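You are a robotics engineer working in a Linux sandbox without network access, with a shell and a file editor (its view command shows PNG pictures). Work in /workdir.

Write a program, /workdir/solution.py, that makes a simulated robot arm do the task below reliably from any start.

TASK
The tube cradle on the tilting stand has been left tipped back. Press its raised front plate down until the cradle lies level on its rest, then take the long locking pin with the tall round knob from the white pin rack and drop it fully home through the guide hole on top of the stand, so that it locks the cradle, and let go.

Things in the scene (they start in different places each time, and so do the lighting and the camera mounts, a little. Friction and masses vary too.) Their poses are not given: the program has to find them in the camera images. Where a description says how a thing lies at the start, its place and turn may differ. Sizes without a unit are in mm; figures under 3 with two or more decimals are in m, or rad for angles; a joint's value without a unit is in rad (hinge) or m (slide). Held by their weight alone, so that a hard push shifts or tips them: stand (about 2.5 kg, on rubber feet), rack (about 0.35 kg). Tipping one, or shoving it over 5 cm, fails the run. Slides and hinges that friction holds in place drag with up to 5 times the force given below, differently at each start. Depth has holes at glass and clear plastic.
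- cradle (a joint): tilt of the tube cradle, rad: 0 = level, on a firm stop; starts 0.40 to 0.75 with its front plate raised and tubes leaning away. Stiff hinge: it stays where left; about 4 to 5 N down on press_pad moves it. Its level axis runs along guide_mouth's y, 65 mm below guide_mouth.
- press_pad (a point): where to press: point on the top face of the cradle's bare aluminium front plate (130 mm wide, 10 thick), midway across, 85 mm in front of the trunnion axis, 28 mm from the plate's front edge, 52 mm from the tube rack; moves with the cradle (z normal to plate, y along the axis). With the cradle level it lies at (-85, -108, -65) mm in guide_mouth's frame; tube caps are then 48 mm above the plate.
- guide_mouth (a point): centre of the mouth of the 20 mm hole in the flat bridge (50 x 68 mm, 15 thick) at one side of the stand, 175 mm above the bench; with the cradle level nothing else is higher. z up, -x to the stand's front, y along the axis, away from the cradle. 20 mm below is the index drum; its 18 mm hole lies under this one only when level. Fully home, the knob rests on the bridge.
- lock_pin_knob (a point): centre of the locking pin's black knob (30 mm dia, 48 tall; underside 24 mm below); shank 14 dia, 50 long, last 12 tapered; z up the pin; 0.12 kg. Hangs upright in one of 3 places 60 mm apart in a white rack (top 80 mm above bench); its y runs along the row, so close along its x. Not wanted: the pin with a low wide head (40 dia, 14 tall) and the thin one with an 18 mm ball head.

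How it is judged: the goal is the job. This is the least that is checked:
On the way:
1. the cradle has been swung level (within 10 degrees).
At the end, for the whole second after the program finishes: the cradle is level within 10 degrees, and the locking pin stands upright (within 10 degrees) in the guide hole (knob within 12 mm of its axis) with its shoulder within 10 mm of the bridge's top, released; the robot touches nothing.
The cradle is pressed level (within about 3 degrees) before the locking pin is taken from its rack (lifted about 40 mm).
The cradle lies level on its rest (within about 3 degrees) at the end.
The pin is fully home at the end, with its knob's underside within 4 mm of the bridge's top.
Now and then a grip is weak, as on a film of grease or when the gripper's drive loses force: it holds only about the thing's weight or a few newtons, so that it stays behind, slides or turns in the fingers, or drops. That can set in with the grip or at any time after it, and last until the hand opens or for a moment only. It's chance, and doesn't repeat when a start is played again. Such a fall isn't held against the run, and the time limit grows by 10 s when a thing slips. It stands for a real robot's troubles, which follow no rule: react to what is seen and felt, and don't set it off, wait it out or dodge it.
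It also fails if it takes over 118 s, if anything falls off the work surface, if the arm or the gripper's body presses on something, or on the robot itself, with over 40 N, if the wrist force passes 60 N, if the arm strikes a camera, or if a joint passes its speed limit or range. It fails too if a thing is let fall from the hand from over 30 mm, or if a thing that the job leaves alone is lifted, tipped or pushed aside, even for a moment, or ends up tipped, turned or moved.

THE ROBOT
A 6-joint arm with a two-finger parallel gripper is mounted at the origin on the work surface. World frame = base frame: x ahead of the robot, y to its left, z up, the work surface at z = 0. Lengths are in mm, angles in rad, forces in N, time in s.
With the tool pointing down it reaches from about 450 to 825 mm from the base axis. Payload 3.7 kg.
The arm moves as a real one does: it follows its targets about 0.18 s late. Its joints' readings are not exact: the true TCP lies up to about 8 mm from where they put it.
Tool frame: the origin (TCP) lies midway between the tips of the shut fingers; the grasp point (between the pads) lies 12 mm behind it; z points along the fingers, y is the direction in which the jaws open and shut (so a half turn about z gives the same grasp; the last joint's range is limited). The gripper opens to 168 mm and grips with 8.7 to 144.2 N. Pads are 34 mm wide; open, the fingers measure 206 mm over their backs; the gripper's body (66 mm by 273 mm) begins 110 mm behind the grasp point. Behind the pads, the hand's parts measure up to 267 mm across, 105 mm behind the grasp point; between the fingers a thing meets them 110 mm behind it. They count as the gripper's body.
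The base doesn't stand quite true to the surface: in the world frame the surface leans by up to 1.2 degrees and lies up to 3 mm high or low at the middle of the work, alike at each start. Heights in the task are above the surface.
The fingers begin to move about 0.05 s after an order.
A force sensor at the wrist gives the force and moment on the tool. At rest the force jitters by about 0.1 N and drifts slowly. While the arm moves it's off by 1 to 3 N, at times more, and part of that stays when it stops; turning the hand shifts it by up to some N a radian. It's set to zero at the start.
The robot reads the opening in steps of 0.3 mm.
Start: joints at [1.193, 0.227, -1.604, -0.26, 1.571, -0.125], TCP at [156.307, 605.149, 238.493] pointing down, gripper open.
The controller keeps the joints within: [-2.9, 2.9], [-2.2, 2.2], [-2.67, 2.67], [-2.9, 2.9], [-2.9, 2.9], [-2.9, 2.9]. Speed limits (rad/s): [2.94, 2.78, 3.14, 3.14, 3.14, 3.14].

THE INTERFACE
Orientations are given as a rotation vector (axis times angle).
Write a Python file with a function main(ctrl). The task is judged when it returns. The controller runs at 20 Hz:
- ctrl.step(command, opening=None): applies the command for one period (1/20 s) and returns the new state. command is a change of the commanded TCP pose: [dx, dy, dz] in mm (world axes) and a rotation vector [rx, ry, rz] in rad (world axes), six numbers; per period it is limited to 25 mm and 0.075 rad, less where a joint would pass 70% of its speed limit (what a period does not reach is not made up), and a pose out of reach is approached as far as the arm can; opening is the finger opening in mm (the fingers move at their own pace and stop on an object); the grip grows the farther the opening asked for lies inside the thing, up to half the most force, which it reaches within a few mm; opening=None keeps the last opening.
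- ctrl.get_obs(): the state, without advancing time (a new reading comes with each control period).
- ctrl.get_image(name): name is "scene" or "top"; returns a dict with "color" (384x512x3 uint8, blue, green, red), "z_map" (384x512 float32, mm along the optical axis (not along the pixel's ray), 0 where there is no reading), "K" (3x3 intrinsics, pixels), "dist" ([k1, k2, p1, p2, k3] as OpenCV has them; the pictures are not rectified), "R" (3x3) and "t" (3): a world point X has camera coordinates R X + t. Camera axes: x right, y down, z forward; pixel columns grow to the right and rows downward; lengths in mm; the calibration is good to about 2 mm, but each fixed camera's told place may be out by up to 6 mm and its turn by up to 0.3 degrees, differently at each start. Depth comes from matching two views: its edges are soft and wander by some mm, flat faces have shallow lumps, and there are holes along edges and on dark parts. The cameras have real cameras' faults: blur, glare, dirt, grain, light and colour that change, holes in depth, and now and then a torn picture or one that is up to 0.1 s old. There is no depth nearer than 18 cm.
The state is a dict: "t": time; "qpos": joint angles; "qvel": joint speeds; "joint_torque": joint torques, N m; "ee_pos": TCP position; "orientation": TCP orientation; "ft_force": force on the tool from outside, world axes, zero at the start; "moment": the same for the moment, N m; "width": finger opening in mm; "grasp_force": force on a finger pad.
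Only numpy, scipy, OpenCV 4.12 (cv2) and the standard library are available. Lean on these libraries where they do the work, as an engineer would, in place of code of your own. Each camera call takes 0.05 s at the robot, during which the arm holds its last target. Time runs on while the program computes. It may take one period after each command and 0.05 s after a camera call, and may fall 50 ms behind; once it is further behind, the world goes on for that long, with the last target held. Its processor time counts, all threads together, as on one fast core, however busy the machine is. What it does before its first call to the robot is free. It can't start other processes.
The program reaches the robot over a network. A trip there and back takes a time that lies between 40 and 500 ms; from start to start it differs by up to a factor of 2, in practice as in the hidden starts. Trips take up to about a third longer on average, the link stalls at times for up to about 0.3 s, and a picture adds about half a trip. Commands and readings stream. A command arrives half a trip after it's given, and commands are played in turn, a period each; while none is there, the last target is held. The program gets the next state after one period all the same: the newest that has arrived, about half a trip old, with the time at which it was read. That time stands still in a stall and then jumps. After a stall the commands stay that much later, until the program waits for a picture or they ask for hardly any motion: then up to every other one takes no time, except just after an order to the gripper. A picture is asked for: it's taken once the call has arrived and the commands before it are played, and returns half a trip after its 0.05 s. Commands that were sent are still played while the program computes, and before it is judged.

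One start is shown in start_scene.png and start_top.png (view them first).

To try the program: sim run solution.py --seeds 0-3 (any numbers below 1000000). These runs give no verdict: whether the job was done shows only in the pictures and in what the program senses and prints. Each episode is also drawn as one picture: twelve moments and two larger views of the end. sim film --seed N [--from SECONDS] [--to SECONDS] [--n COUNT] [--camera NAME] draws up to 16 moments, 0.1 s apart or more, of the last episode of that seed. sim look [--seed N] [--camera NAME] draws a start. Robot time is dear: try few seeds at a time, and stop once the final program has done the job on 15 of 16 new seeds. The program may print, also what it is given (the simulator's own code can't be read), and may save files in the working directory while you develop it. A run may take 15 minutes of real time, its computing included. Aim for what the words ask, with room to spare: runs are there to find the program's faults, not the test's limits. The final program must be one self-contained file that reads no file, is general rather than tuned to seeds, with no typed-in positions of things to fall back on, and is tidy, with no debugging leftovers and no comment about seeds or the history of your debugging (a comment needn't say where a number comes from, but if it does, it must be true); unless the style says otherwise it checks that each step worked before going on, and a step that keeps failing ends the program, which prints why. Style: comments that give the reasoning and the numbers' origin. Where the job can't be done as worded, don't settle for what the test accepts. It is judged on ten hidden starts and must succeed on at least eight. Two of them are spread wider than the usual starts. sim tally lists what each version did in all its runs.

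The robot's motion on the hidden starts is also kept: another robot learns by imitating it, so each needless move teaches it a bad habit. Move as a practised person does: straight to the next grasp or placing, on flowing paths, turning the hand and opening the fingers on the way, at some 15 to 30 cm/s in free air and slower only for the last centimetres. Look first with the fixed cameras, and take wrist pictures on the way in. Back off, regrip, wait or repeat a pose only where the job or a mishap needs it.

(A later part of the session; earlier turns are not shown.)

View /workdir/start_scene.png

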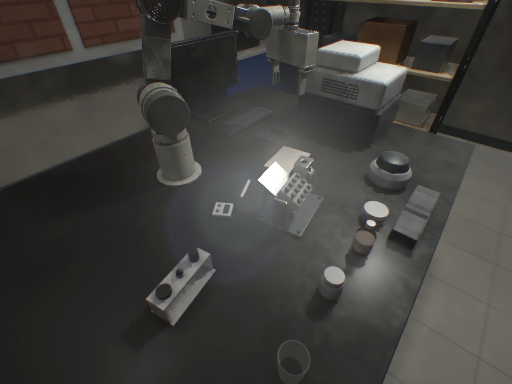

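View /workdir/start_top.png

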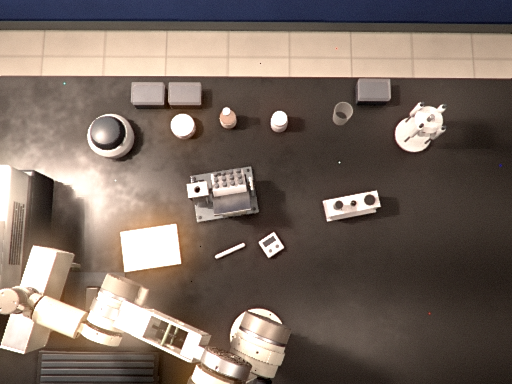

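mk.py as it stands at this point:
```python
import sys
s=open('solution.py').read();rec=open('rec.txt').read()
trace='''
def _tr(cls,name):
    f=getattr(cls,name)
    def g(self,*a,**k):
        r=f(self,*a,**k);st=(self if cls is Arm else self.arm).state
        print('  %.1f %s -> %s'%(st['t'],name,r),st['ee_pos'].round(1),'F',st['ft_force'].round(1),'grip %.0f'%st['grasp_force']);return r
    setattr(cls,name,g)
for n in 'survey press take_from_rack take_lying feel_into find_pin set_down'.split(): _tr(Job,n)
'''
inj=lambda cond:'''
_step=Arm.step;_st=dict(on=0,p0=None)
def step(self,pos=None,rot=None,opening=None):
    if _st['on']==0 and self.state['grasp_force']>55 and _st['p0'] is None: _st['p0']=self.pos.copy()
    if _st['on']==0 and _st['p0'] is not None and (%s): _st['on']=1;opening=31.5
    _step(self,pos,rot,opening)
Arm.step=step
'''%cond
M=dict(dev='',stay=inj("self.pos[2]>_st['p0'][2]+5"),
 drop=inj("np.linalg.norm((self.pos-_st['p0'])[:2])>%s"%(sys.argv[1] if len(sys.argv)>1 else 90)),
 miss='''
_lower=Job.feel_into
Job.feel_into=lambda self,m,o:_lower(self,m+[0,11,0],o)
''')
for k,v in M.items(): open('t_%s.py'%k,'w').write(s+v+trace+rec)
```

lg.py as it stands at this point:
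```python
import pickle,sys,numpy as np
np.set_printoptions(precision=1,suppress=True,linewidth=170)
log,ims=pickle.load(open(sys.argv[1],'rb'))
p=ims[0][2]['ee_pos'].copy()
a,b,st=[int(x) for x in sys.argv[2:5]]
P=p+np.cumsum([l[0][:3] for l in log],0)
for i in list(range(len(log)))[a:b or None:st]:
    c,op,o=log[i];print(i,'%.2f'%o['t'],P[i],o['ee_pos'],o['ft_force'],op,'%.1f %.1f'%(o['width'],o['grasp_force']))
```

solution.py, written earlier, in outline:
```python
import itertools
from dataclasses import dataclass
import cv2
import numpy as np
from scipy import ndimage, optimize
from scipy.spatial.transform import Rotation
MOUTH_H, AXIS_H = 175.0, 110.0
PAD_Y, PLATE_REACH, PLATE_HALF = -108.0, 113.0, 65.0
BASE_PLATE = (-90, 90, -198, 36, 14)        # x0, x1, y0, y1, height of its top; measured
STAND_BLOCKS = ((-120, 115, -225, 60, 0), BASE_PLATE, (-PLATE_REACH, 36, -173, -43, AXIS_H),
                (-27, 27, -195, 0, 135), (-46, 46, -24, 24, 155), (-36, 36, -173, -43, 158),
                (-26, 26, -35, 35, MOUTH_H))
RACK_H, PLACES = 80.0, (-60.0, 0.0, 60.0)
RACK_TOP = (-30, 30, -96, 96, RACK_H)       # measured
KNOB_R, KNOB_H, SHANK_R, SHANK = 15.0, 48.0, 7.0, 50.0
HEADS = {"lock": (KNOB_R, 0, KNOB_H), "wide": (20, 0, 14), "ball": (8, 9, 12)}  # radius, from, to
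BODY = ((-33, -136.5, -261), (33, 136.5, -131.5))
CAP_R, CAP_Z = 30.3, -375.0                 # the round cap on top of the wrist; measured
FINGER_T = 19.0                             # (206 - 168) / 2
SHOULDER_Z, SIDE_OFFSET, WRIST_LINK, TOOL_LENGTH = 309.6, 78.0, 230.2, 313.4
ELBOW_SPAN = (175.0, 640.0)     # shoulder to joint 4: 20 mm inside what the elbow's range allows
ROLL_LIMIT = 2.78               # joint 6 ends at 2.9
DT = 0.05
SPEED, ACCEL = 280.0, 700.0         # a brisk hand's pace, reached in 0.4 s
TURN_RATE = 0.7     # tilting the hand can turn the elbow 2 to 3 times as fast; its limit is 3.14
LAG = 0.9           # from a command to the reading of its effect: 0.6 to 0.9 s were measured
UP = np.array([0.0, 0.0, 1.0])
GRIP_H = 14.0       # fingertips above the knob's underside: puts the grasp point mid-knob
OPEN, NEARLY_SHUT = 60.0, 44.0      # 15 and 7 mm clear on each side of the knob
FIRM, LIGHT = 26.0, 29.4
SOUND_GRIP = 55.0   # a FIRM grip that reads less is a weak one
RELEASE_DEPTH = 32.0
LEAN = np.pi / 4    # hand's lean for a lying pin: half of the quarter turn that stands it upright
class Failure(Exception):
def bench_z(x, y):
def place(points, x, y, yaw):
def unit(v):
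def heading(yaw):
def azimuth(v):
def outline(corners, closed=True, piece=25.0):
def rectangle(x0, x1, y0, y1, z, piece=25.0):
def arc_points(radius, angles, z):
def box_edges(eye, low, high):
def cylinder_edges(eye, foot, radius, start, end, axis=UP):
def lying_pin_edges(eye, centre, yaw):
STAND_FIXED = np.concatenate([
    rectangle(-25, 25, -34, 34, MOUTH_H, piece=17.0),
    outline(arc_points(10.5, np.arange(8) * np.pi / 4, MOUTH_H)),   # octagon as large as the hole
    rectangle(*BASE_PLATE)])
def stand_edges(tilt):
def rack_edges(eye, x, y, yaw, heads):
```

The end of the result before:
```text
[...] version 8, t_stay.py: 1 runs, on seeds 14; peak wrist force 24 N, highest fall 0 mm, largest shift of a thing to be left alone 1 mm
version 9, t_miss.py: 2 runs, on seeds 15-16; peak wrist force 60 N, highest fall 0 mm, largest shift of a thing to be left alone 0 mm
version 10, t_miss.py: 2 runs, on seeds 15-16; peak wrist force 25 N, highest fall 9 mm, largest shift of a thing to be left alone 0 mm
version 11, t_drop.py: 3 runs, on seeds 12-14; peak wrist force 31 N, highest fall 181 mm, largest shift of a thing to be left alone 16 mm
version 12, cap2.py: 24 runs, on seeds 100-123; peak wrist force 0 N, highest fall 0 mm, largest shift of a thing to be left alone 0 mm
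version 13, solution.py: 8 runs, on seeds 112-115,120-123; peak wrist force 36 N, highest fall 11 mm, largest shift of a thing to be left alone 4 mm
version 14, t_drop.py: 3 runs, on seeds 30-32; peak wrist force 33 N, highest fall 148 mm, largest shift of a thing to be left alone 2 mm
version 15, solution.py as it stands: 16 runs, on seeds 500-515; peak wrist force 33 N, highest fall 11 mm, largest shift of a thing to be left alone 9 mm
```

```bash
cd /workdir && sed -n 312,750p solution.py
```

```bash
cd /workdir && cat rec.txt; python3 mk.py; sim run t_dev.py --seeds 502; ls -t data | head -3
```

```text
        heights[fill] = total[fill] / count[fill]
    heights[[0, -1]] = heights[:, [0, -1]] = np.nan
    nearest = ndimage.distance_transform_edt(np.isnan(heights), return_distances=False,
                                             return_indices=True)
    return np.clip(heights[tuple(nearest)], 0, 250)


def stand_relief(x, y):
    """Rough heights of the stand at a middling tilt; NaN where anything may be."""
    cradle = abs(y - PAD_Y) < PLATE_HALF + 5
    return np.select([(abs(x) < 30) & (abs(y) < 38), cradle & (x > -100) & (x < -30),
                      cradle & (x >= -30) & (x < 65), (abs(x) < 115) & (abs(y + 80) < 140)],
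                     [MOUTH_H, AXIS_H - 0.6 * x, 145.0, 5.0], np.nan)


def rack_relief(x, y):
    return np.select([(abs(x) < 30) & (abs(y) < 94), (abs(x) < 60) & (abs(y) < 120)],
                     [RACK_H + 5, 0.0], np.nan)


def match_relief(heights, relief, cells):
    """(x, y, yaw) at which a relief, `cells` in radius, fits the height map best."""
    ticks = np.arange(-cells, cells + 1) * CELL
    gx, gy = np.meshgrid(ticks, ticks, indexing="ij")
    padded = np.pad(heights, cells)
    found = []
    for yaw in np.radians(np.arange(-90, 90, 10)):
        c, s = np.cos(yaw), np.sin(yaw)
        model = relief(c * gx + s * gy, c * gy - s * gx).astype(np.float32)
        mask = np.isfinite(model).astype(np.float32)
        misfit = cv2.matchTemplate(padded, np.nan_to_num(model), cv2.TM_SQDIFF, mask=mask)
        least, _, cell, _ = cv2.minMaxLoc(misfit)
        found.append((least / mask.sum(), *(MAP_ORIGIN + CELL * np.array(cell[::-1])), yaw))
    return min(found)[1:]


def align(view, score, x, y, yaws, reach):
    """The best (x, y, yaw) by score(view, x, y, yaw, shifts), within reach of a rough pose."""
    shifts = shift_grid(reach, 3.0)
    scores = np.array([score(view, x, y, yaw, shifts) for yaw in yaws])
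    i, j = np.unravel_index(scores.argmax(), scores.shape)
    return x + shifts[j, 0], y + shifts[j, 1], yaws[i]


def align_both(views, score, x, y, yaw):
    """From a match in soft depth to a rough (x, y) in each view and a common yaw."""
    x, y, yaw = align(views[0], score, x, y, yaw + np.radians(np.arange(-12, 13, 3)), 21.0)
    return [(x, y), align(views[1], score, x, y, [yaw], 30.0)[:2]], yaw


@dataclass(eq=False)
class Sighting:
    """A thing on the bench: its origin (x, y) as each of the two cameras sees it, and its yaw."""
    xy: np.ndarray
    yaw: float
    oblique: bool = True    # whether the oblique camera made it out; if not, xy repeats the top's

    def points(self, local):
        return [place(local, *xy, self.yaw) for xy in self.xy]


def fit_both(views, edges, xy, yaw, *more):
    """Polish a pose in both views. Each has its own (x, y), as the cameras disagree.

    edges(view, x, y, yaw, *more) gives the model; angles are varied in hundredths of a radian.
    Returns the Sighting (None if the top view doesn't show the thing) and the polished more.
    """
    def models(p):
        return [edges(view, *at, *p[4:] / 100) for view, at in zip(views, (p[:2], p[2:4]))]

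    p = polish(lambda p: sum(v.edge_score(m)[0] for v, m in zip(views, models(p))),
               np.r_[np.ravel(xy), 100 * np.array([yaw, *more])])
    from_top, oblique = (v.sharpness(m) > SHARP for v, m in zip(views, models(p)))
    sighting = Sighting(np.array([p[:2], p[2:4] if oblique else p[:2]]), p[4] / 100, oblique)
    return sighting if from_top else None, p[5:] / 100


def find_stand(views, heights):
    """The stand and the cradle's tilt, or None."""
    top, scene = views

    def score(view, x, y, yaw, shifts):
        return view.edge_score(place(STAND_FIXED, x, y, yaw), shifts)

    ((x, y), in_scene), yaw = align_both(views, score, *match_relief(heights, stand_relief, 25))
    # In the oblique view a change of tilt looks much like a shift, so search the two together.
    fits = []
    near = shift_grid(8.0, 2.0) + [in_scene[0] - x, in_scene[1] - y, 0.0]
    for tilt in np.arange(0.33, 0.85, 0.03):
        model = place(stand_edges(tilt), x, y, yaw)
        oblique, shift = scene.best_shift(model, near)
        fits.append((oblique + top.edge_score(model)[0], tilt, x + shift[0], y + shift[1]))
    _, tilt, *in_scene = max(fits)
    xy = [(x, y), in_scene]
    stand, (tilt,) = fit_both(
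        views, lambda _, x, y, yaw, tilt: place(stand_edges(tilt), x, y, yaw), xy, yaw, tilt)
    # The task gives 0.40 to 0.75 for the tilt; far from that, the fit has gone astray.
    return (stand, tilt) if stand and 0.3 < tilt < 0.88 else None


def find_rack(views, heights):
    """The rack and the locking pin's place along its row, or None."""
    def score(view, x, y, yaw, shifts):
        # The top's outline alone could settle on the foot plate's edge; the heads prevent that.
        feet = place([(0, s, RACK_H) for s in PLACES], x, y, yaw)
        return view.edge_score(place(rectangle(*RACK_TOP), x, y, yaw), shifts) + 1.5 * sum(
            np.max([view.edge_score(cylinder_edges(view.eye, foot, *head), shifts)
                    for head in HEADS.values()], axis=0) for foot in feet)

    xy, yaw = align_both(views, score, *match_relief(heights, rack_relief, 13))
    # The three heads differ in outline, so try them in all six orders.
    near = shift_grid(4.5, 1.5)
    ranked = sorted(((sum(view.best_shift(rack_edges(view.eye, *at, yaw, heads), near)[0]
                          for view, at in zip(views, xy)), heads)
                     for heads in itertools.permutations(HEADS)), reverse=True)
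    best, heads = ranked[0]
    slot = heads.index("lock")
    rival = next(score for score, other in ranked if other[slot] != "lock")
    rack, _ = fit_both(views, lambda view, *pose: rack_edges(view.eye, *pose, heads), xy, yaw)
    # The right place won by 5 % or more in trials; a near tie is no answer.
    return (rack, PLACES[slot]) if rack and best > 1.02 * rival else None


def find_lying_pin(views, before, errors, near, ruled_out):
    """The fallen pin (origin: its knob's centre; yaw: towards its tip) near a spot, or None.

    A black knob on a dark bench is faint among the other things' edges, so only edges count that
    were not there in the views from before. ruled_out(points) tells where it can't be lying.
    """
    origin = place((0, 0, KNOB_R), *near[:2], 0.0)
    shifts = shift_grid(280.0, 5.0)
    shifts = shifts[~ruled_out(origin + shifts)]
    cameras = list(zip(views, before, errors))
    # To save time, try only the 600 spots round which the pictures have gained most contrast.
    gain = 0.0
    for now, then, error in cameras:
        change = np.linalg.norm(now.gradient, axis=2) - np.linalg.norm(then.gradient, axis=2)
        gain += now.read(cv2.GaussianBlur(change, (0, 0), 5.0), origin + shifts + error)
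    shifts = shifts[np.argsort(gain)[-600:]]
    yaws = np.radians(np.arange(0, 360, 15))
    scores = np.zeros((len(yaws), len(shifts)))
    for (i, yaw), (now, then, error) in itertools.product(enumerate(yaws), cameras):
        edges = lying_pin_edges(now.eye, origin + error, yaw)
        scores[i] += now.edge_score(edges, shifts) - then.edge_score(edges, shifts)
    i, j = np.unravel_index(scores.argmax(), scores.shape)
    centre = place((0, 0, KNOB_R), *(origin + shifts[j])[:2], 0.0)

    # Highlights bias the outline of a shiny cylinder by several mm, but the gleam along it runs
    # true to its axis: that gives the direction and the sideways place.
    fits = []
    for yaw in yaws[i] + np.radians(np.arange(-18, 19, 2)):
        sideways = heading(yaw + np.pi / 2) * np.arange(-12.0, 12.5)[:, None]
        shines = [now.shine(centre + error, yaw, sideways) for now, _, error in cameras]
        fits.append((sum(s.max() for s in shines), yaw, [sideways[s.argmax()] for s in shines]))
    shine, yaw, nudges = max(fits, key=lambda fit: fit[0])
    seen = [centre + error + nudge for error, nudge in zip(errors, nudges)]
    shine_before = sum(then.shine(p, yaw, NO_SHIFT)[0] for then, p in zip(before, seen))
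    if shine - shine_before < 40.0:             # grey levels; fallen pins measured 75 and more
        return None
    # Slide each point along its line of sight to the height of the pin's axis.
    xy = [(p + (p - view.eye) * (centre[2] - p[2]) / (p - view.eye)[2])[:2]
          for view, p in zip(views, seen)]
    return Sighting(np.array(xy), yaw)


class Eyes:
    """The two fixed cameras (0 top, 1 scene), kept calibrated against the hand."""

    def __init__(self, arm):
        self.arm = arm
        self.views = [None, None]
        self.errors = [np.zeros(3), np.zeros(3)]

    def take(self, name):
        image = self.arm.ctrl.get_image(name)
        self.arm.state = self.arm.ctrl.get_obs()
        return View(image, self.arm.state)

    def look(self, calibrate=True):
        """Take both pictures. A camera that can't make out the hand keeps its last calibration."""
        # The top picture matters most and comes second, when the arm has fully settled.
        scene = self.take("scene")
        self.views = [self.take("top"), scene]
        self.arm.resync()
        for i, view in enumerate(self.views):
            error = view.hand_error() if calibrate else None
            if error is not None:
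                self.errors[i] = error
        return self.views

    def locate(self, sighting, local):
        """Where the arm must go to reach a point of a sighted thing.

        The height is known, so each calibrated line of sight gives x and y. The oblique camera's
        up-and-down bearing counts least: any height error in it is magnified along the bench.
        """
        rows, values = [], []
        points = sighting.points(local)
        weights = ((1.0, 1.0), (0.6, 0.2) if sighting.oblique else (0.0, 0.0))
        for view, error, point, weight in zip(self.views, self.errors, points, weights):
            axes = view.across(point) * np.array(weight)[:, None]
            rows.append(axes[:, :2])
            values.append(axes @ (point - error - UP * points[0][2]))
        xy = np.linalg.lstsq(np.vstack(rows), np.concatenate(values), rcond=None)[0]
        return np.r_[xy, bench_z(*xy) + local[2]]

    def aim(self, sighting, local):
        """Calibrate on the hand, which is close to a point, and then locate that point.

        The calibrated cameras agree within about 6 mm; if not, a picture was probably torn.
        """
        top, scene = sighting.points(local)
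        for _ in range(3):
            sideways = self.look()[1].across(scene)[0]
            gap = sideways @ (scene - self.errors[1] - top + self.errors[0])
            if abs(gap) < 9.0 or not sighting.oblique:
                break
        return self.locate(sighting, local)


# ========================================== Moving ==========================================

def line(*points):
    return np.array(points, float)


def arch(start, end, top, rise=0.0, drop=0.0):
    """Path that goes straight up by rise, curves over at z = top and ends with a straight drop."""
    a, b = start + UP * rise, end + UP * drop
    top = max(top, a[2], b[2])
    over_a, over_b = np.r_[a[:2], top], np.r_[b[:2], top]
    middle = (over_a + over_b) / 2
    t = np.linspace(0, 1, 200)[:, None]
    curve = np.vstack([(1 - t) ** 2 * p + 2 * t * (1 - t) * q + t ** 2 * r
                       for p, q, r in ((a, over_a, middle), (middle, over_b, b))])
    # A long sweep bows outwards, rather than cut in nearer the base than the arm can point down.
    inner = min(450.0, np.linalg.norm(a[:2]), np.linalg.norm(b[:2]))
    bow = heading(azimuth(middle)) * max(0.0, inner - np.linalg.norm(middle[:2]))
    share = np.linalg.norm((curve - a)[:, :2], axis=1) / max(np.linalg.norm((b - a)[:2]), 1e-6)
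    return np.vstack([start, curve + bow * np.sin(np.pi * share)[:, None], end])


def posture(pos, rot):
    """(distance from shoulder to joint 4, angle of joint 6) that a tool pose needs."""
    x_axis, _, z_axis = rot.as_matrix().T
    wrist = pos - TOOL_LENGTH * z_axis
    outward = heading(azimuth(wrist) - np.arcsin(SIDE_OFFSET / np.linalg.norm(wrist[:2])))
    link = unit(UP * (z_axis @ outward) - outward * z_axis[2])
    elbow = wrist - WRIST_LINK * link - UP * SHOULDER_Z
    return (np.hypot(elbow @ outward, elbow[2]),
            np.arctan2(x_axis @ np.cross(z_axis, link), x_axis @ link))


def reachable(pos, rot):
    span, roll = posture(pos, rot)
    return ELBOW_SPAN[0] < span < ELBOW_SPAN[1] and abs(roll) < ROLL_LIMIT


def within_roll(pos, rot):
    """rot, turned about the fingers just as far as joint 6 demands."""
    roll = posture(pos, rot)[1]
    return rot * Rotation.from_euler("z", np.clip(roll, -ROLL_LIMIT, ROLL_LIMIT) - roll)


def both_ways(jaw_yaw, lean=0.0):
    """The two orientations with level jaws along jaw_yaw, pointing down but for a lean.

    A positive lean points the fingers towards jaw_yaw + pi/2.
    """
    tilt = Rotation.from_rotvec(heading(jaw_yaw) * lean)
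    return [tilt * Rotation.from_euler("xz", [np.pi, jaw_yaw + turn])
            for turn in (np.pi / 2, -np.pi / 2)]


class Arm:
    """Streams smooth motion, keeping track of the pose commanded so far."""

    def __init__(self, ctrl):
        self.ctrl = ctrl
        self.state = ctrl.get_obs()
        self.pos = np.array(self.state["ee_pos"], float)
        self.rot = Rotation.from_rotvec(self.state["orientation"])
        self.sent = []              # every position commanded
        self.last_held = -np.inf    # time of the last reading with the knob between the pads

    @property
    def push(self):
        """Upward force on the tool."""
        return self.state["ft_force"][2]

    @property
    def holding(self):
        """A grip can fail for a moment and catch again; in 0.2 s a loose pin is long gone."""
        return self.state["t"] - self.last_held < 0.2

    def step(self, pos=None, rot=None, opening=None):
        pos = self.pos if pos is None else np.array(pos)
        rot = self.rot if rot is None else rot
        command = np.r_[pos - self.pos, (rot * self.rot.inv()).as_rotvec()]
        self.state = self.ctrl.step(command, opening)
        self.pos, self.rot = pos, rot
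        self.sent.append(pos)
        if self.state["grasp_force"] > 0.3 and abs(self.state["width"] - 2 * KNOB_R) < 3.0:
            self.last_held = self.state["t"]

    def wait(self, seconds, opening=None, until=lambda: False):
        """Hold still for the given time, or less if until() comes true; returns whether it did."""
        for _ in range(round(seconds / DT)):
            self.step(opening=opening)
            if until():
                return True
        return False

    def resync(self):
        """At rest: adopt the arm's own pose if the controller has cut a command short."""
        rot = Rotation.from_rotvec(self.state["orientation"])
        if (np.linalg.norm(self.state["ee_pos"] - self.pos) > 3.0
                or (rot * self.rot.inv()).magnitude() > 0.02):
            self.pos, self.rot = np.array(self.state["ee_pos"], float), rot

    def nearest(self, rots):
        return min(rots, key=lambda rot: (rot * self.rot.inv()).magnitude())

    def turn_to(self, pos, rot):
        """Rotation vector to rot at pos; the long way round if the short one crosses a limit."""
        short = (rot * self.rot.inv()).as_rotvec()
        rolls = posture(self.pos, self.rot)[1], posture(pos, rot)[1]
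        halfway = posture((self.pos + pos) / 2, Rotation.from_rotvec(short / 2) * self.rot)[1]
        if abs(halfway - np.mean(rolls)) < np.pi / 2:
            return short
        return short - 2 * np.pi * unit(short)

    def follow(self, path, rot=None, turn=(0.0, 1.0), limit=None, opening=None, stop=None,
               start_speed=0.0, end_speed=0.0):
        """Run along a path as fast as SPEED, ACCEL, TURN_RATE and limit(z) allow.

        The hand turns to rot between the two shares of the way given by turn, and opening(point)
        orders the fingers. Returns True if stop() ended the move early.
        """
        knots = np.r_[0, np.cumsum(np.linalg.norm(np.diff(path, axis=0), axis=1))]
        total = max(knots[-1], 1e-3)
        s, ds = np.linspace(0, total, int(2 * total) + 20, retstep=True)
        points = np.column_stack([np.interp(s, knots, axis) for axis in path.T])
        rot0, rotvec = self.rot, np.zeros(3) if rot is None else self.turn_to(path[-1], rot)
        u = np.clip((s / total - turn[0]) / (turn[1] - turn[0]), 0, 1)
        turned = u * u * (3 - 2 * u)

        tangent = ndimage.gaussian_filter1d(np.gradient(points, ds, axis=0), 6, 0, mode="nearest")
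        bend = np.linalg.norm(np.gradient(tangent, ds, axis=0), axis=1) + 1e-9
        spin = np.gradient(turned, ds) * np.linalg.norm(rotvec) + 1e-9
        v = np.minimum(SPEED, np.minimum(np.sqrt(ACCEL / bend), TURN_RATE / spin))
        if limit:
            v = np.minimum(v, limit(points[:, 2]))
        v[0], v[-1] = min(v[0], start_speed), min(v[-1], end_speed)
        ramp = 2 * ACCEL * s                    # v^2 may change by no more than this on the way
        v2 = np.minimum.accumulate(v ** 2 - ramp) + ramp
        v = np.sqrt(np.maximum(np.minimum.accumulate((v2 + ramp)[::-1])[::-1] - ramp, 0))
        times = np.r_[0, np.cumsum(2 * ds / (v[1:] + v[:-1]))]

        for t in np.linspace(0, times[-1], max(1, round(times[-1] / DT)) + 1)[1:]:
            point = np.array([np.interp(t, times, axis) for axis in points.T])
            self.step(point, Rotation.from_rotvec(rotvec * np.interp(t, times, turned)) * rot0,
                      opening(point) if opening else None)
            if stop and stop():
                return True
        return False

    def grip(self):
        """Close on the knob. A grip that reads weak is opened and made again."""
        for retry in (True, True, False):
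            self.wait(0.1)                      # lets the lagging arm arrive
            if self.wait(LAG + 0.6, FIRM, lambda: self.state["grasp_force"] > SOUND_GRIP):
                break
            if not (retry and self.holding):
                break
            print("the grip is weak: gripping again")
            self.wait(0.2, NEARLY_SHUT)
        return self.holding


# ========================================== The job ==========================================

# The hand's underside in the tool frame, for checking clearance: the body, and the fingers
# standing OPEN.
HAND_POINTS = np.array(
    list(itertools.product((-33, 0, 33), np.linspace(-136.5, 136.5, 15),
                           (-120, -140, -165, -210, -261)))
    + list(itertools.product((-17, 0, 17), (-49, -30, 30, 49), (0, -20, -50, -85))))


class Job:
    def __init__(self, ctrl):
        self.arm = Arm(ctrl)
        self.eyes = Eyes(self.arm)
        self.tip = None     # the held pin's tip, in the tool frame
        self.survey()

    def survey(self):
        for _ in range(6):      # a picture may be torn or dazzled
            self.first_views = self.eyes.look()
            self.heights = height_map(self.first_views)
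            stand = find_stand(self.first_views, self.heights)
            rack = find_rack(self.first_views, self.heights)
            if stand and rack:
                (self.stand, self.tilt), (self.rack, self.slot) = stand, rack
                return
        raise Failure("the stand or the rack can't be made out in the pictures")

    def over_stand(self, margin):
        """z of the stand's highest part (with the cradle level), plus a margin."""
        return bench_z(*self.stand.xy[0]) + MOUTH_H + margin

    def press(self, tilt):
        """Swing the cradle down onto its rest with the shut fingers."""
        arm = self.arm
        origin = self.eyes.locate(self.stand, (0, 0, AXIS_H))[:2]
        # The plate rises towards its front edge, so it is the fingertips' front edge that touches.
        # That edge rides on one spot of the plate, and the tips end up flat over press_pad.
        radius = 80.0 + FINGER_T

        def tips(angle):
            local = np.broadcast_arrays(FINGER_T - radius * np.cos(angle), PAD_Y,
                                        AXIS_H + radius * np.sin(angle))
            return place(np.stack(local, -1), *origin, self.stand.yaw)

        level, touch = tips(0.0), tips(tilt) + UP * 10.0
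        arm.follow(arch(arm.pos, touch, self.over_stand(60.0)),
                   within_roll(level, arm.nearest(both_ways(self.stand.yaw))), turn=(0.0, 0.9),
                   opening=lambda _: 0.0, end_speed=50.0)
        # The hinge drags with 25 N at most; more than that means something is in the way.
        jammed = arm.follow(np.vstack([touch, tips(np.linspace(tilt, 0.01, 60))]),
                            limit=lambda z: np.clip(4.0 * (z - level[2]), 3.0, 50.0),
                            stop=lambda: arm.push > 35.0, start_speed=50.0, end_speed=3.0)

        # On the rest the force grows by up to 40 N/mm (measured near the base, where the arm is
        # stiffest), and is felt only after LAG. So creep at a pace set by the gap that will be left
        # once the commands under way have been played, down to 0.6 mm/s: 20 N in one LAG.
        felt, on_rest = [], False
        while not (jammed or on_rest) and arm.pos[2] > level[2] - 8.0:
```

```text


_main = main
class _Rec:
    def __init__(s, c): s.c=c; s.log=[]; s.ims=[]
    def step(s, cmd, opening=None):
        o=s.c.step(cmd, opening); s.log.append((np.array(cmd,float), opening, o)); return o
    def get_obs(s): return s.c.get_obs()
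    def get_image(s, n):
        im=s.c.get_image(n); s.ims.append((n, im, s.c.get_obs(), len(s.log))); return im
def main(ctrl):
    import pickle, os, time
    r=_Rec(ctrl)
    try: _main(r)
    finally:
        f='data/run_%d_%d.pkl'%(time.time()%1e6, os.getpid()); print(f)
        pickle.dump((r.log, r.ims), open(f,'wb'))
seed 502: ran (22.63 s, 0.72 s of it while the program computed)
  peaks (forces smoothed over 0.04 s; joint_speed as a share of its limit): {'wrist_N': 25.32, 'joint_speed': 0.27}
  printed:
      1.1 survey -> None [156.2 605.  238. ] F [ 0.   0.  -0.1] grip 0
      8.7 press -> None [ 469.3 -182.8  108.8] F [-10.6   1.6  13.1] grip 6
      13.8 take_from_rack -> True [535.2 195.1  91.6] F [ 0.2 -0.1 -0.7] grip 70
      19.0 feel_into -> True [546.9 -78.5 233. ] F [-0.2  0.  -1.6] grip 15
      21.1 find_pin -> home [547.3 -78.6 296.3] F [ 0.2 -0.   0. ] grip 0
    done: the cradle is level and the pin is home
    data/run_221626_5750.pkl
seed 502 drawn, picture: /workdir/pics/film_95_502.png
1 run
run_221626_5750.pkl
run_221258_17628.pkl
run_221252_17629.pkl
```

```bash
cd /workdir && sim tally | tail -2; python3 lg.py data/run_221626_5750.pkl 195 290 2; cat > dg.py <<'E'
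import pickle,sys,numpy as np,cv2
import solution as S
np.set_printoptions(precision=1,suppress=True,linewidth=170)
log,ims=pickle.load(open(sys.argv[1],'rb'))
V=[(n,S.View(im,st)) for n,im,st,k in ims]
for n,v in V: print(n,'%.1f'%v.state['t'],v.state['ee_pos'],v.hand_error(), v.eye)
views=[V[1][1],V[0][1]]
H=S.height_map(views);rack,slot=S.find_rack(views,H);print(rack,slot)
out=[]
for i in (1,0,3,2,5,4):
    n,v=V[i];im=cv2.cvtColor(np.clip(v.grey,0,255).astype(np.uint8),cv2.COLOR_GRAY2BGR)
    Z=6;im=cv2.resize(im,None,fx=Z,fy=Z,interpolation=cv2.INTER_CUBIC)
    def draw(E,c):
        for a,b in (v.project(E)+.5)*Z: cv2.line(im,tuple(a.astype(int)),tuple(b.astype(int)),c,1)
    xy=rack.xy[0 if n=='top' else 1]
    draw(S.place(S.rectangle(*S.RACK_TOP),*xy,rack.yaw),(0,255,0))
    draw(S.cylinder_edges(v.eye,S.place((0,slot,80),*xy,rack.yaw),15,0,48),(0,0,255))
    R=S.Rotation.from_rotvec(v.state['orientation']).as_matrix();tcp=v.state['ee_pos'];e=v.hand_error()
    if e is not None:
        draw(S.box_edges(R.T@(v.eye-tcp),*S.BODY)@R.T+tcp+e,(255,255,0))
        draw(S.outline(S.arc_points(S.CAP_R,np.arange(16)*np.pi/8,S.CAP_Z))@R.T+tcp+e,(255,255,0))
    c=(v.project(S.place((0,slot,200 if i in(2,3) else 100),*xy,rack.yaw))*Z).astype(int)
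    w=150 if i in(2,3) else 100
    out.append(cv2.resize(cv2.getRectSubPix(im,(w*Z,w*Z),tuple(map(float,c))),(640,640)))
cv2.imwrite('a.png',np.vstack([np.hstack(out[0::2]),np.hstack(out[1::2])]))
E
python3 dg.py data/run_221626_5750.pkl
```

View /workdir/a.png

```text
version 15, solution.py as it stands: 16 runs, on seeds 500-515; peak wrist force 33 N, highest fall 11 mm, largest shift of a thing to be left alone 9 mm
version 16, t_dev.py: 1 runs, on seeds 502; peak wrist force 25 N, highest fall 9 mm, largest shift of a thing to be left alone 8 mm
195 12.79 [535.2 194.9 108.8] [534.1 200.8 140.5] [ 0.2 -0.1 -0.2] None 59.9 0.0
197 12.92 [535.2 194.9  98.3] [534.3 200.9 140.2] [0.2 0.7 0.1] 44.0 59.9 0.0
199 12.98 [535.2 194.9  91.8] [534.7 200.3 139. ] [0.4 0.8 1. ] 44.0 59.9 0.0
201 13.11 [535.2 194.9  91. ] [535.4 197.1 131.9] [ 0.3 -0.2  1.2] None 59.9 0.0
203 13.22 [535.2 194.9  91. ] [534.9 195.3 122.3] [ 0.2 -1.   0.2] 26.0 59.9 0.0
205 13.31 [535.2 194.9  91. ] [535.2 195.1 114.9] [-0.4  0.2  0.6] 26.0 59.9 0.0
207 13.41 [535.2 194.9  91. ] [535.3 195.1 105.5] [-0.2  0.4 -0.6] 26.0 50.3 0.0
209 13.52 [535.2 194.9  91. ] [534.4 194.9  95.5] [-0.8 -0.4 -1.1] 26.0 44.5 0.1
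211 13.61 [535.2 194.9  91. ] [534.1 194.9  91.4] [-0.3 -0.5 -0.8] 26.0 44.2 0.1
213 13.72 [535.2 194.9  91. ] [534.9 195.   91.4] [-0.8 -0.3  0.8] 26.0 33.2 0.6
215 13.80 [535.2 194.9  91.9] [535.3 195.1  91.7] [ 0.1 -0.2 -0.8] None 28.9 71.4
217 13.90 [535.2 194.9  98.7] [535.3 195.1  91.7] [ 0.1 -0.1 -1. ] None 28.9 71.4
219 13.97 [535.2 194.9 112.5] [535.3 195.1  91.7] [-0.  -0.1 -1.1] None 28.9 71.4
221 14.10 [535.2 194.9 133.2] [535.4 195.1  91.7] [ 0.1 -0.2 -1. ] None 28.9 71.4
223 14.22 [535.2 194.8 160. ] [535.4 195.   91.7] [ 0.1 -0.1 -0.9] None 28.9 71.4
225 14.28 [535.4 191.7 187.6] [535.4 195.   91.7] [ 0.1 -0.2 -1.3] None 28.9 71.4
227 14.42 [535.9 183.8 214.1] [533.6 194.7  93.2] [-0.2 -0.  -3.4] None 28.9 71.4
229 14.47 [536.7 170.6 237.2] [533.3 194.6  96.4] [-0.1  0.1 -3.3] None 28.9 71.4
231 14.62 [537.8 152.4 255.2] [534.  194.8 117.5] [ 0.5 -0.3 -2.5] None 28.9 71.4
233 14.69 [539.2 128.8 268.6] [534.3 194.8 133.6] [-0.3  1.3 -2.9] None 28.9 71.4
235 14.82 [540.8 102.4 276.7] [535.5 193.8 166.6] [1.1 2.  0.2] None 28.9 71.4
237 14.90 [542.5  74.9 280.4] [536.2 190.6 189.6] [-0.2  0.7 -1.4] None 28.9 71.4
239 15.01 [544.1  47.2 281. ] [537.1 181.5 217.8] [-0.2  1.  -0.7] None 28.9 71.4
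241 15.08 [545.8  19.5 280.7] [537.8 171.6 234.8] [ 0.1  0.8 -0.1] None 28.9 71.4
243 15.13 [547.5  -8.3 280. ] [538.3 163.4 244.7] [-0.1  0.2 -0.3] None 28.9 71.4
245 15.29 [549.2 -35.7 278.6] [540.3 129.4 268.1] [-0.1  0.4 -1.2] None 28.9 71.4
247 15.36 [550.5 -58.1 276.5] [541.3 113.6 274.2] [1.  0.2 0.8] None 28.9 71.4
249 15.50 [551.5 -73.4 273.5] [543.2  78.  280.7] [-0.1  0.4 -0.4] None 28.9 71.4
251 15.58 [551.9 -81.3 269.3] [544.6  55.4 282. ] [-0.9  0.2 -1.1] None 28.9 71.4
253 15.71 [552.  -81.7 266. ] [546.6  20.8 282.3] [ 0.  -0.   0.1] None 28.9 71.4
255 15.81 [552.  -81.7 266. ] [547.6  -6.8 281.8] [-0.2 -0.7 -2.1] None 28.9 71.4
257 17.18 [552.  -81.7 266. ] [552.  -81.5 266.5] [-0.1 -0.5 -1.2] None 28.9 71.4
259 17.22 [551.2 -81.3 262.5] [552.  -81.5 266.5] [-0.3 -0.3 -1.2] 29.4 28.9 71.4
261 17.32 [549.5 -80.2 254. ] [552.  -81.5 266.5] [-0.3 -0.5 -1.3] 29.4 28.9 71.4
263 17.47 [547.7 -79.2 245.5] [552.  -81.5 266.5] [-0.2 -0.4 -1.3] 29.4 28.9 71.4
265 17.55 [546.8 -78.7 240.9] [552.  -81.5 266.5] [-0.3 -0.3 -1.3] 29.4 28.9 71.4
267 17.68 [546.8 -78.7 238.8] [552.1 -81.5 266. ] [ 0.2  0.  -0.6] 29.4 29.8 15.8
269 17.77 [546.8 -78.7 237.8] [551.7 -81.4 263.2] [ 1.   0.3 -0. ] 29.4 29.8 15.1
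271 17.86 [546.8 -78.7 237. ] [550.3 -81.  257.2] [ 0.6 -0.1 -0.6] 29.4 29.8 15.1
273 17.95 [546.8 -78.7 236.2] [548.4 -80.2 249.9] [-0.2  0.7 -2. ] 29.4 29.8 15.1
275 18.03 [546.8 -78.7 235.4] [547.1 -79.3 244.7] [ 0.   0.4 -1.8] 29.4 29.8 15.1
277 18.17 [546.8 -78.7 234.6] [546.8 -78.8 240.6] [-0.4 -0.1 -1.5] 29.4 29.8 15.1
279 18.26 [546.8 -78.7 233.8] [546.9 -78.7 239.2] [-0.2  0.  -1.6] 29.4 29.8 15.1
281 18.37 [546.8 -78.7 232.9] [547.  -78.7 238.1] [ 0.2 -0.2 -1.4] 29.4 29.8 15.1
283 18.42 [546.8 -78.7 232.1] [547.  -78.7 237.7] [-0.3  0.1 -1.1] 29.4 29.8 15.1
285 18.56 [546.8 -78.7 231.3] [547.  -78.6 236.4] [-0.2  0.1 -1.1] 29.4 29.8 15.1
287 18.64 [546.8 -78.7 230.5] [546.9 -78.6 235.7] [-0.   0.1 -1.4] 29.4 29.8 15.1
289 18.75 [546.8 -78.7 229.7] [546.9 -78.5 234.8] [ 0.1 -0.2 -1.4] 29.4 29.8 15.1
scene 0.5 [156.2 605.  238. ] [ 1.4  0.1 -3.5] [ 923.6 -502.8  697.5]
top 1.1 [156.2 605.  238. ] [0.9 3.  1.4] [ 232.6  -22.8 1831.8]
scene 11.8 [534.8 200.8 142.2] [3.4 2.1 0.7] [ 923.6 -502.8  697.5]
top 12.3 [534.2 200.8 140.6] [-0.5  8.6  1.2] [ 232.6  -22.8 1831.8]
scene 16.4 [552.1 -80.  267.1] [3.2 4.3 3. ] [ 923.6 -502.8  697.5]
top 17.1 [552.1 -81.5 266.5] [5.  5.6 1. ] [ 232.6  -22.8 1831.8]
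scene 21.1 [547.3 -78.6 296.3] [ 5.1  0.8 -7.9] [ 923.6 -502.8  697.5]
Sighting(xy=array([[522.8, 262.7],
       [520.9, 257.1]]), yaw=np.float64(0.21999449526491177), oblique=np.True_) -60.0
```

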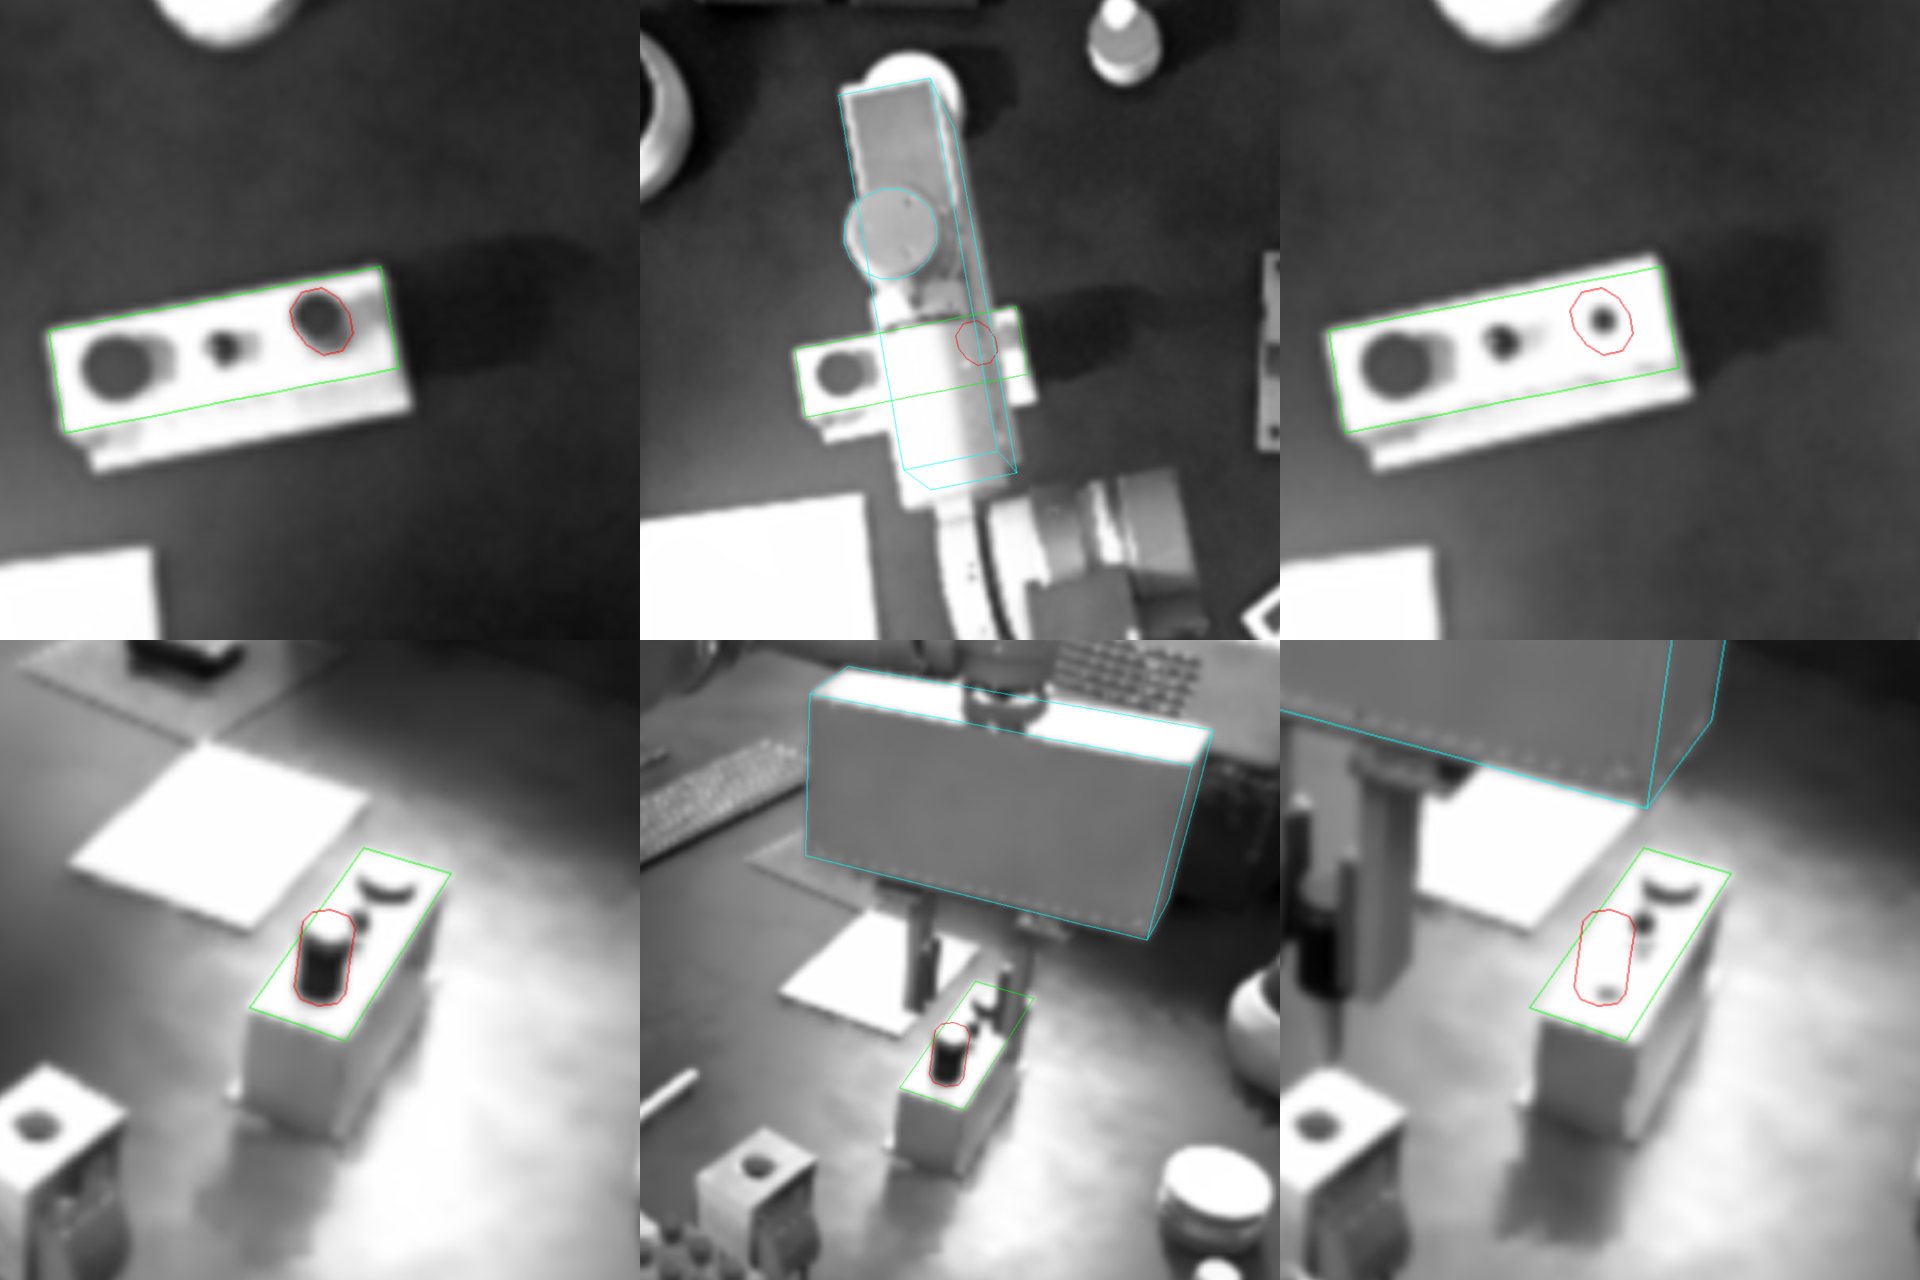

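```bash
cd /workdir && ls data/run_* | wc -l; cat > dg2.py <<'E'
import pickle,sys,numpy as np,cv2
import solution as S
np.set_printoptions(precision=1,suppress=True,linewidth=170)
log,ims=pickle.load(open(sys.argv[1],'rb'))
out=[]
for i in (0,2,4,6):
    n,im0,st,k=ims[i];v=S.View(im0,st)
    im=cv2.undistort(im0['color'],np.array(im0['K']),np.array(im0['dist']))
    Z=10;im=cv2.resize(im,None,fx=Z,fy=Z,interpolation=cv2.INTER_CUBIC)
    def draw(E,c):
        for a,b in (v.project(E)+.5)*Z: cv2.line(im,tuple(a.astype(int)),tuple(b.astype(int)),c,1)
    R=S.Rotation.from_rotvec(v.state['orientation']).as_matrix();tcp=v.state['ee_pos'];e=v.hand_error();w=st['width']/2
    eye=R.T@(v.eye-tcp)
    draw(S.box_edges(eye,*S.BODY)@R.T+tcp+e,(255,255,0))
    for lo,hi in (((-17,w,-80),(17,w+19,0)),((-17,-w-19,-80),(17,-w,0))): draw(S.box_edges(eye,lo,hi)@R.T+tcp+e,(0,255,0))
    c=(v.project(tcp+[0,0,25])*Z)
    out.append(cv2.getRectSubPix(im,(900,900),tuple(map(float,c))))
cv2.imwrite('a.png',np.vstack([np.hstack(out[:2]),np.hstack(out[2:])]))
E
python3 dg2.py data/run_221626_5750.pkl
```

View /workdir/a.png

```text
39
```

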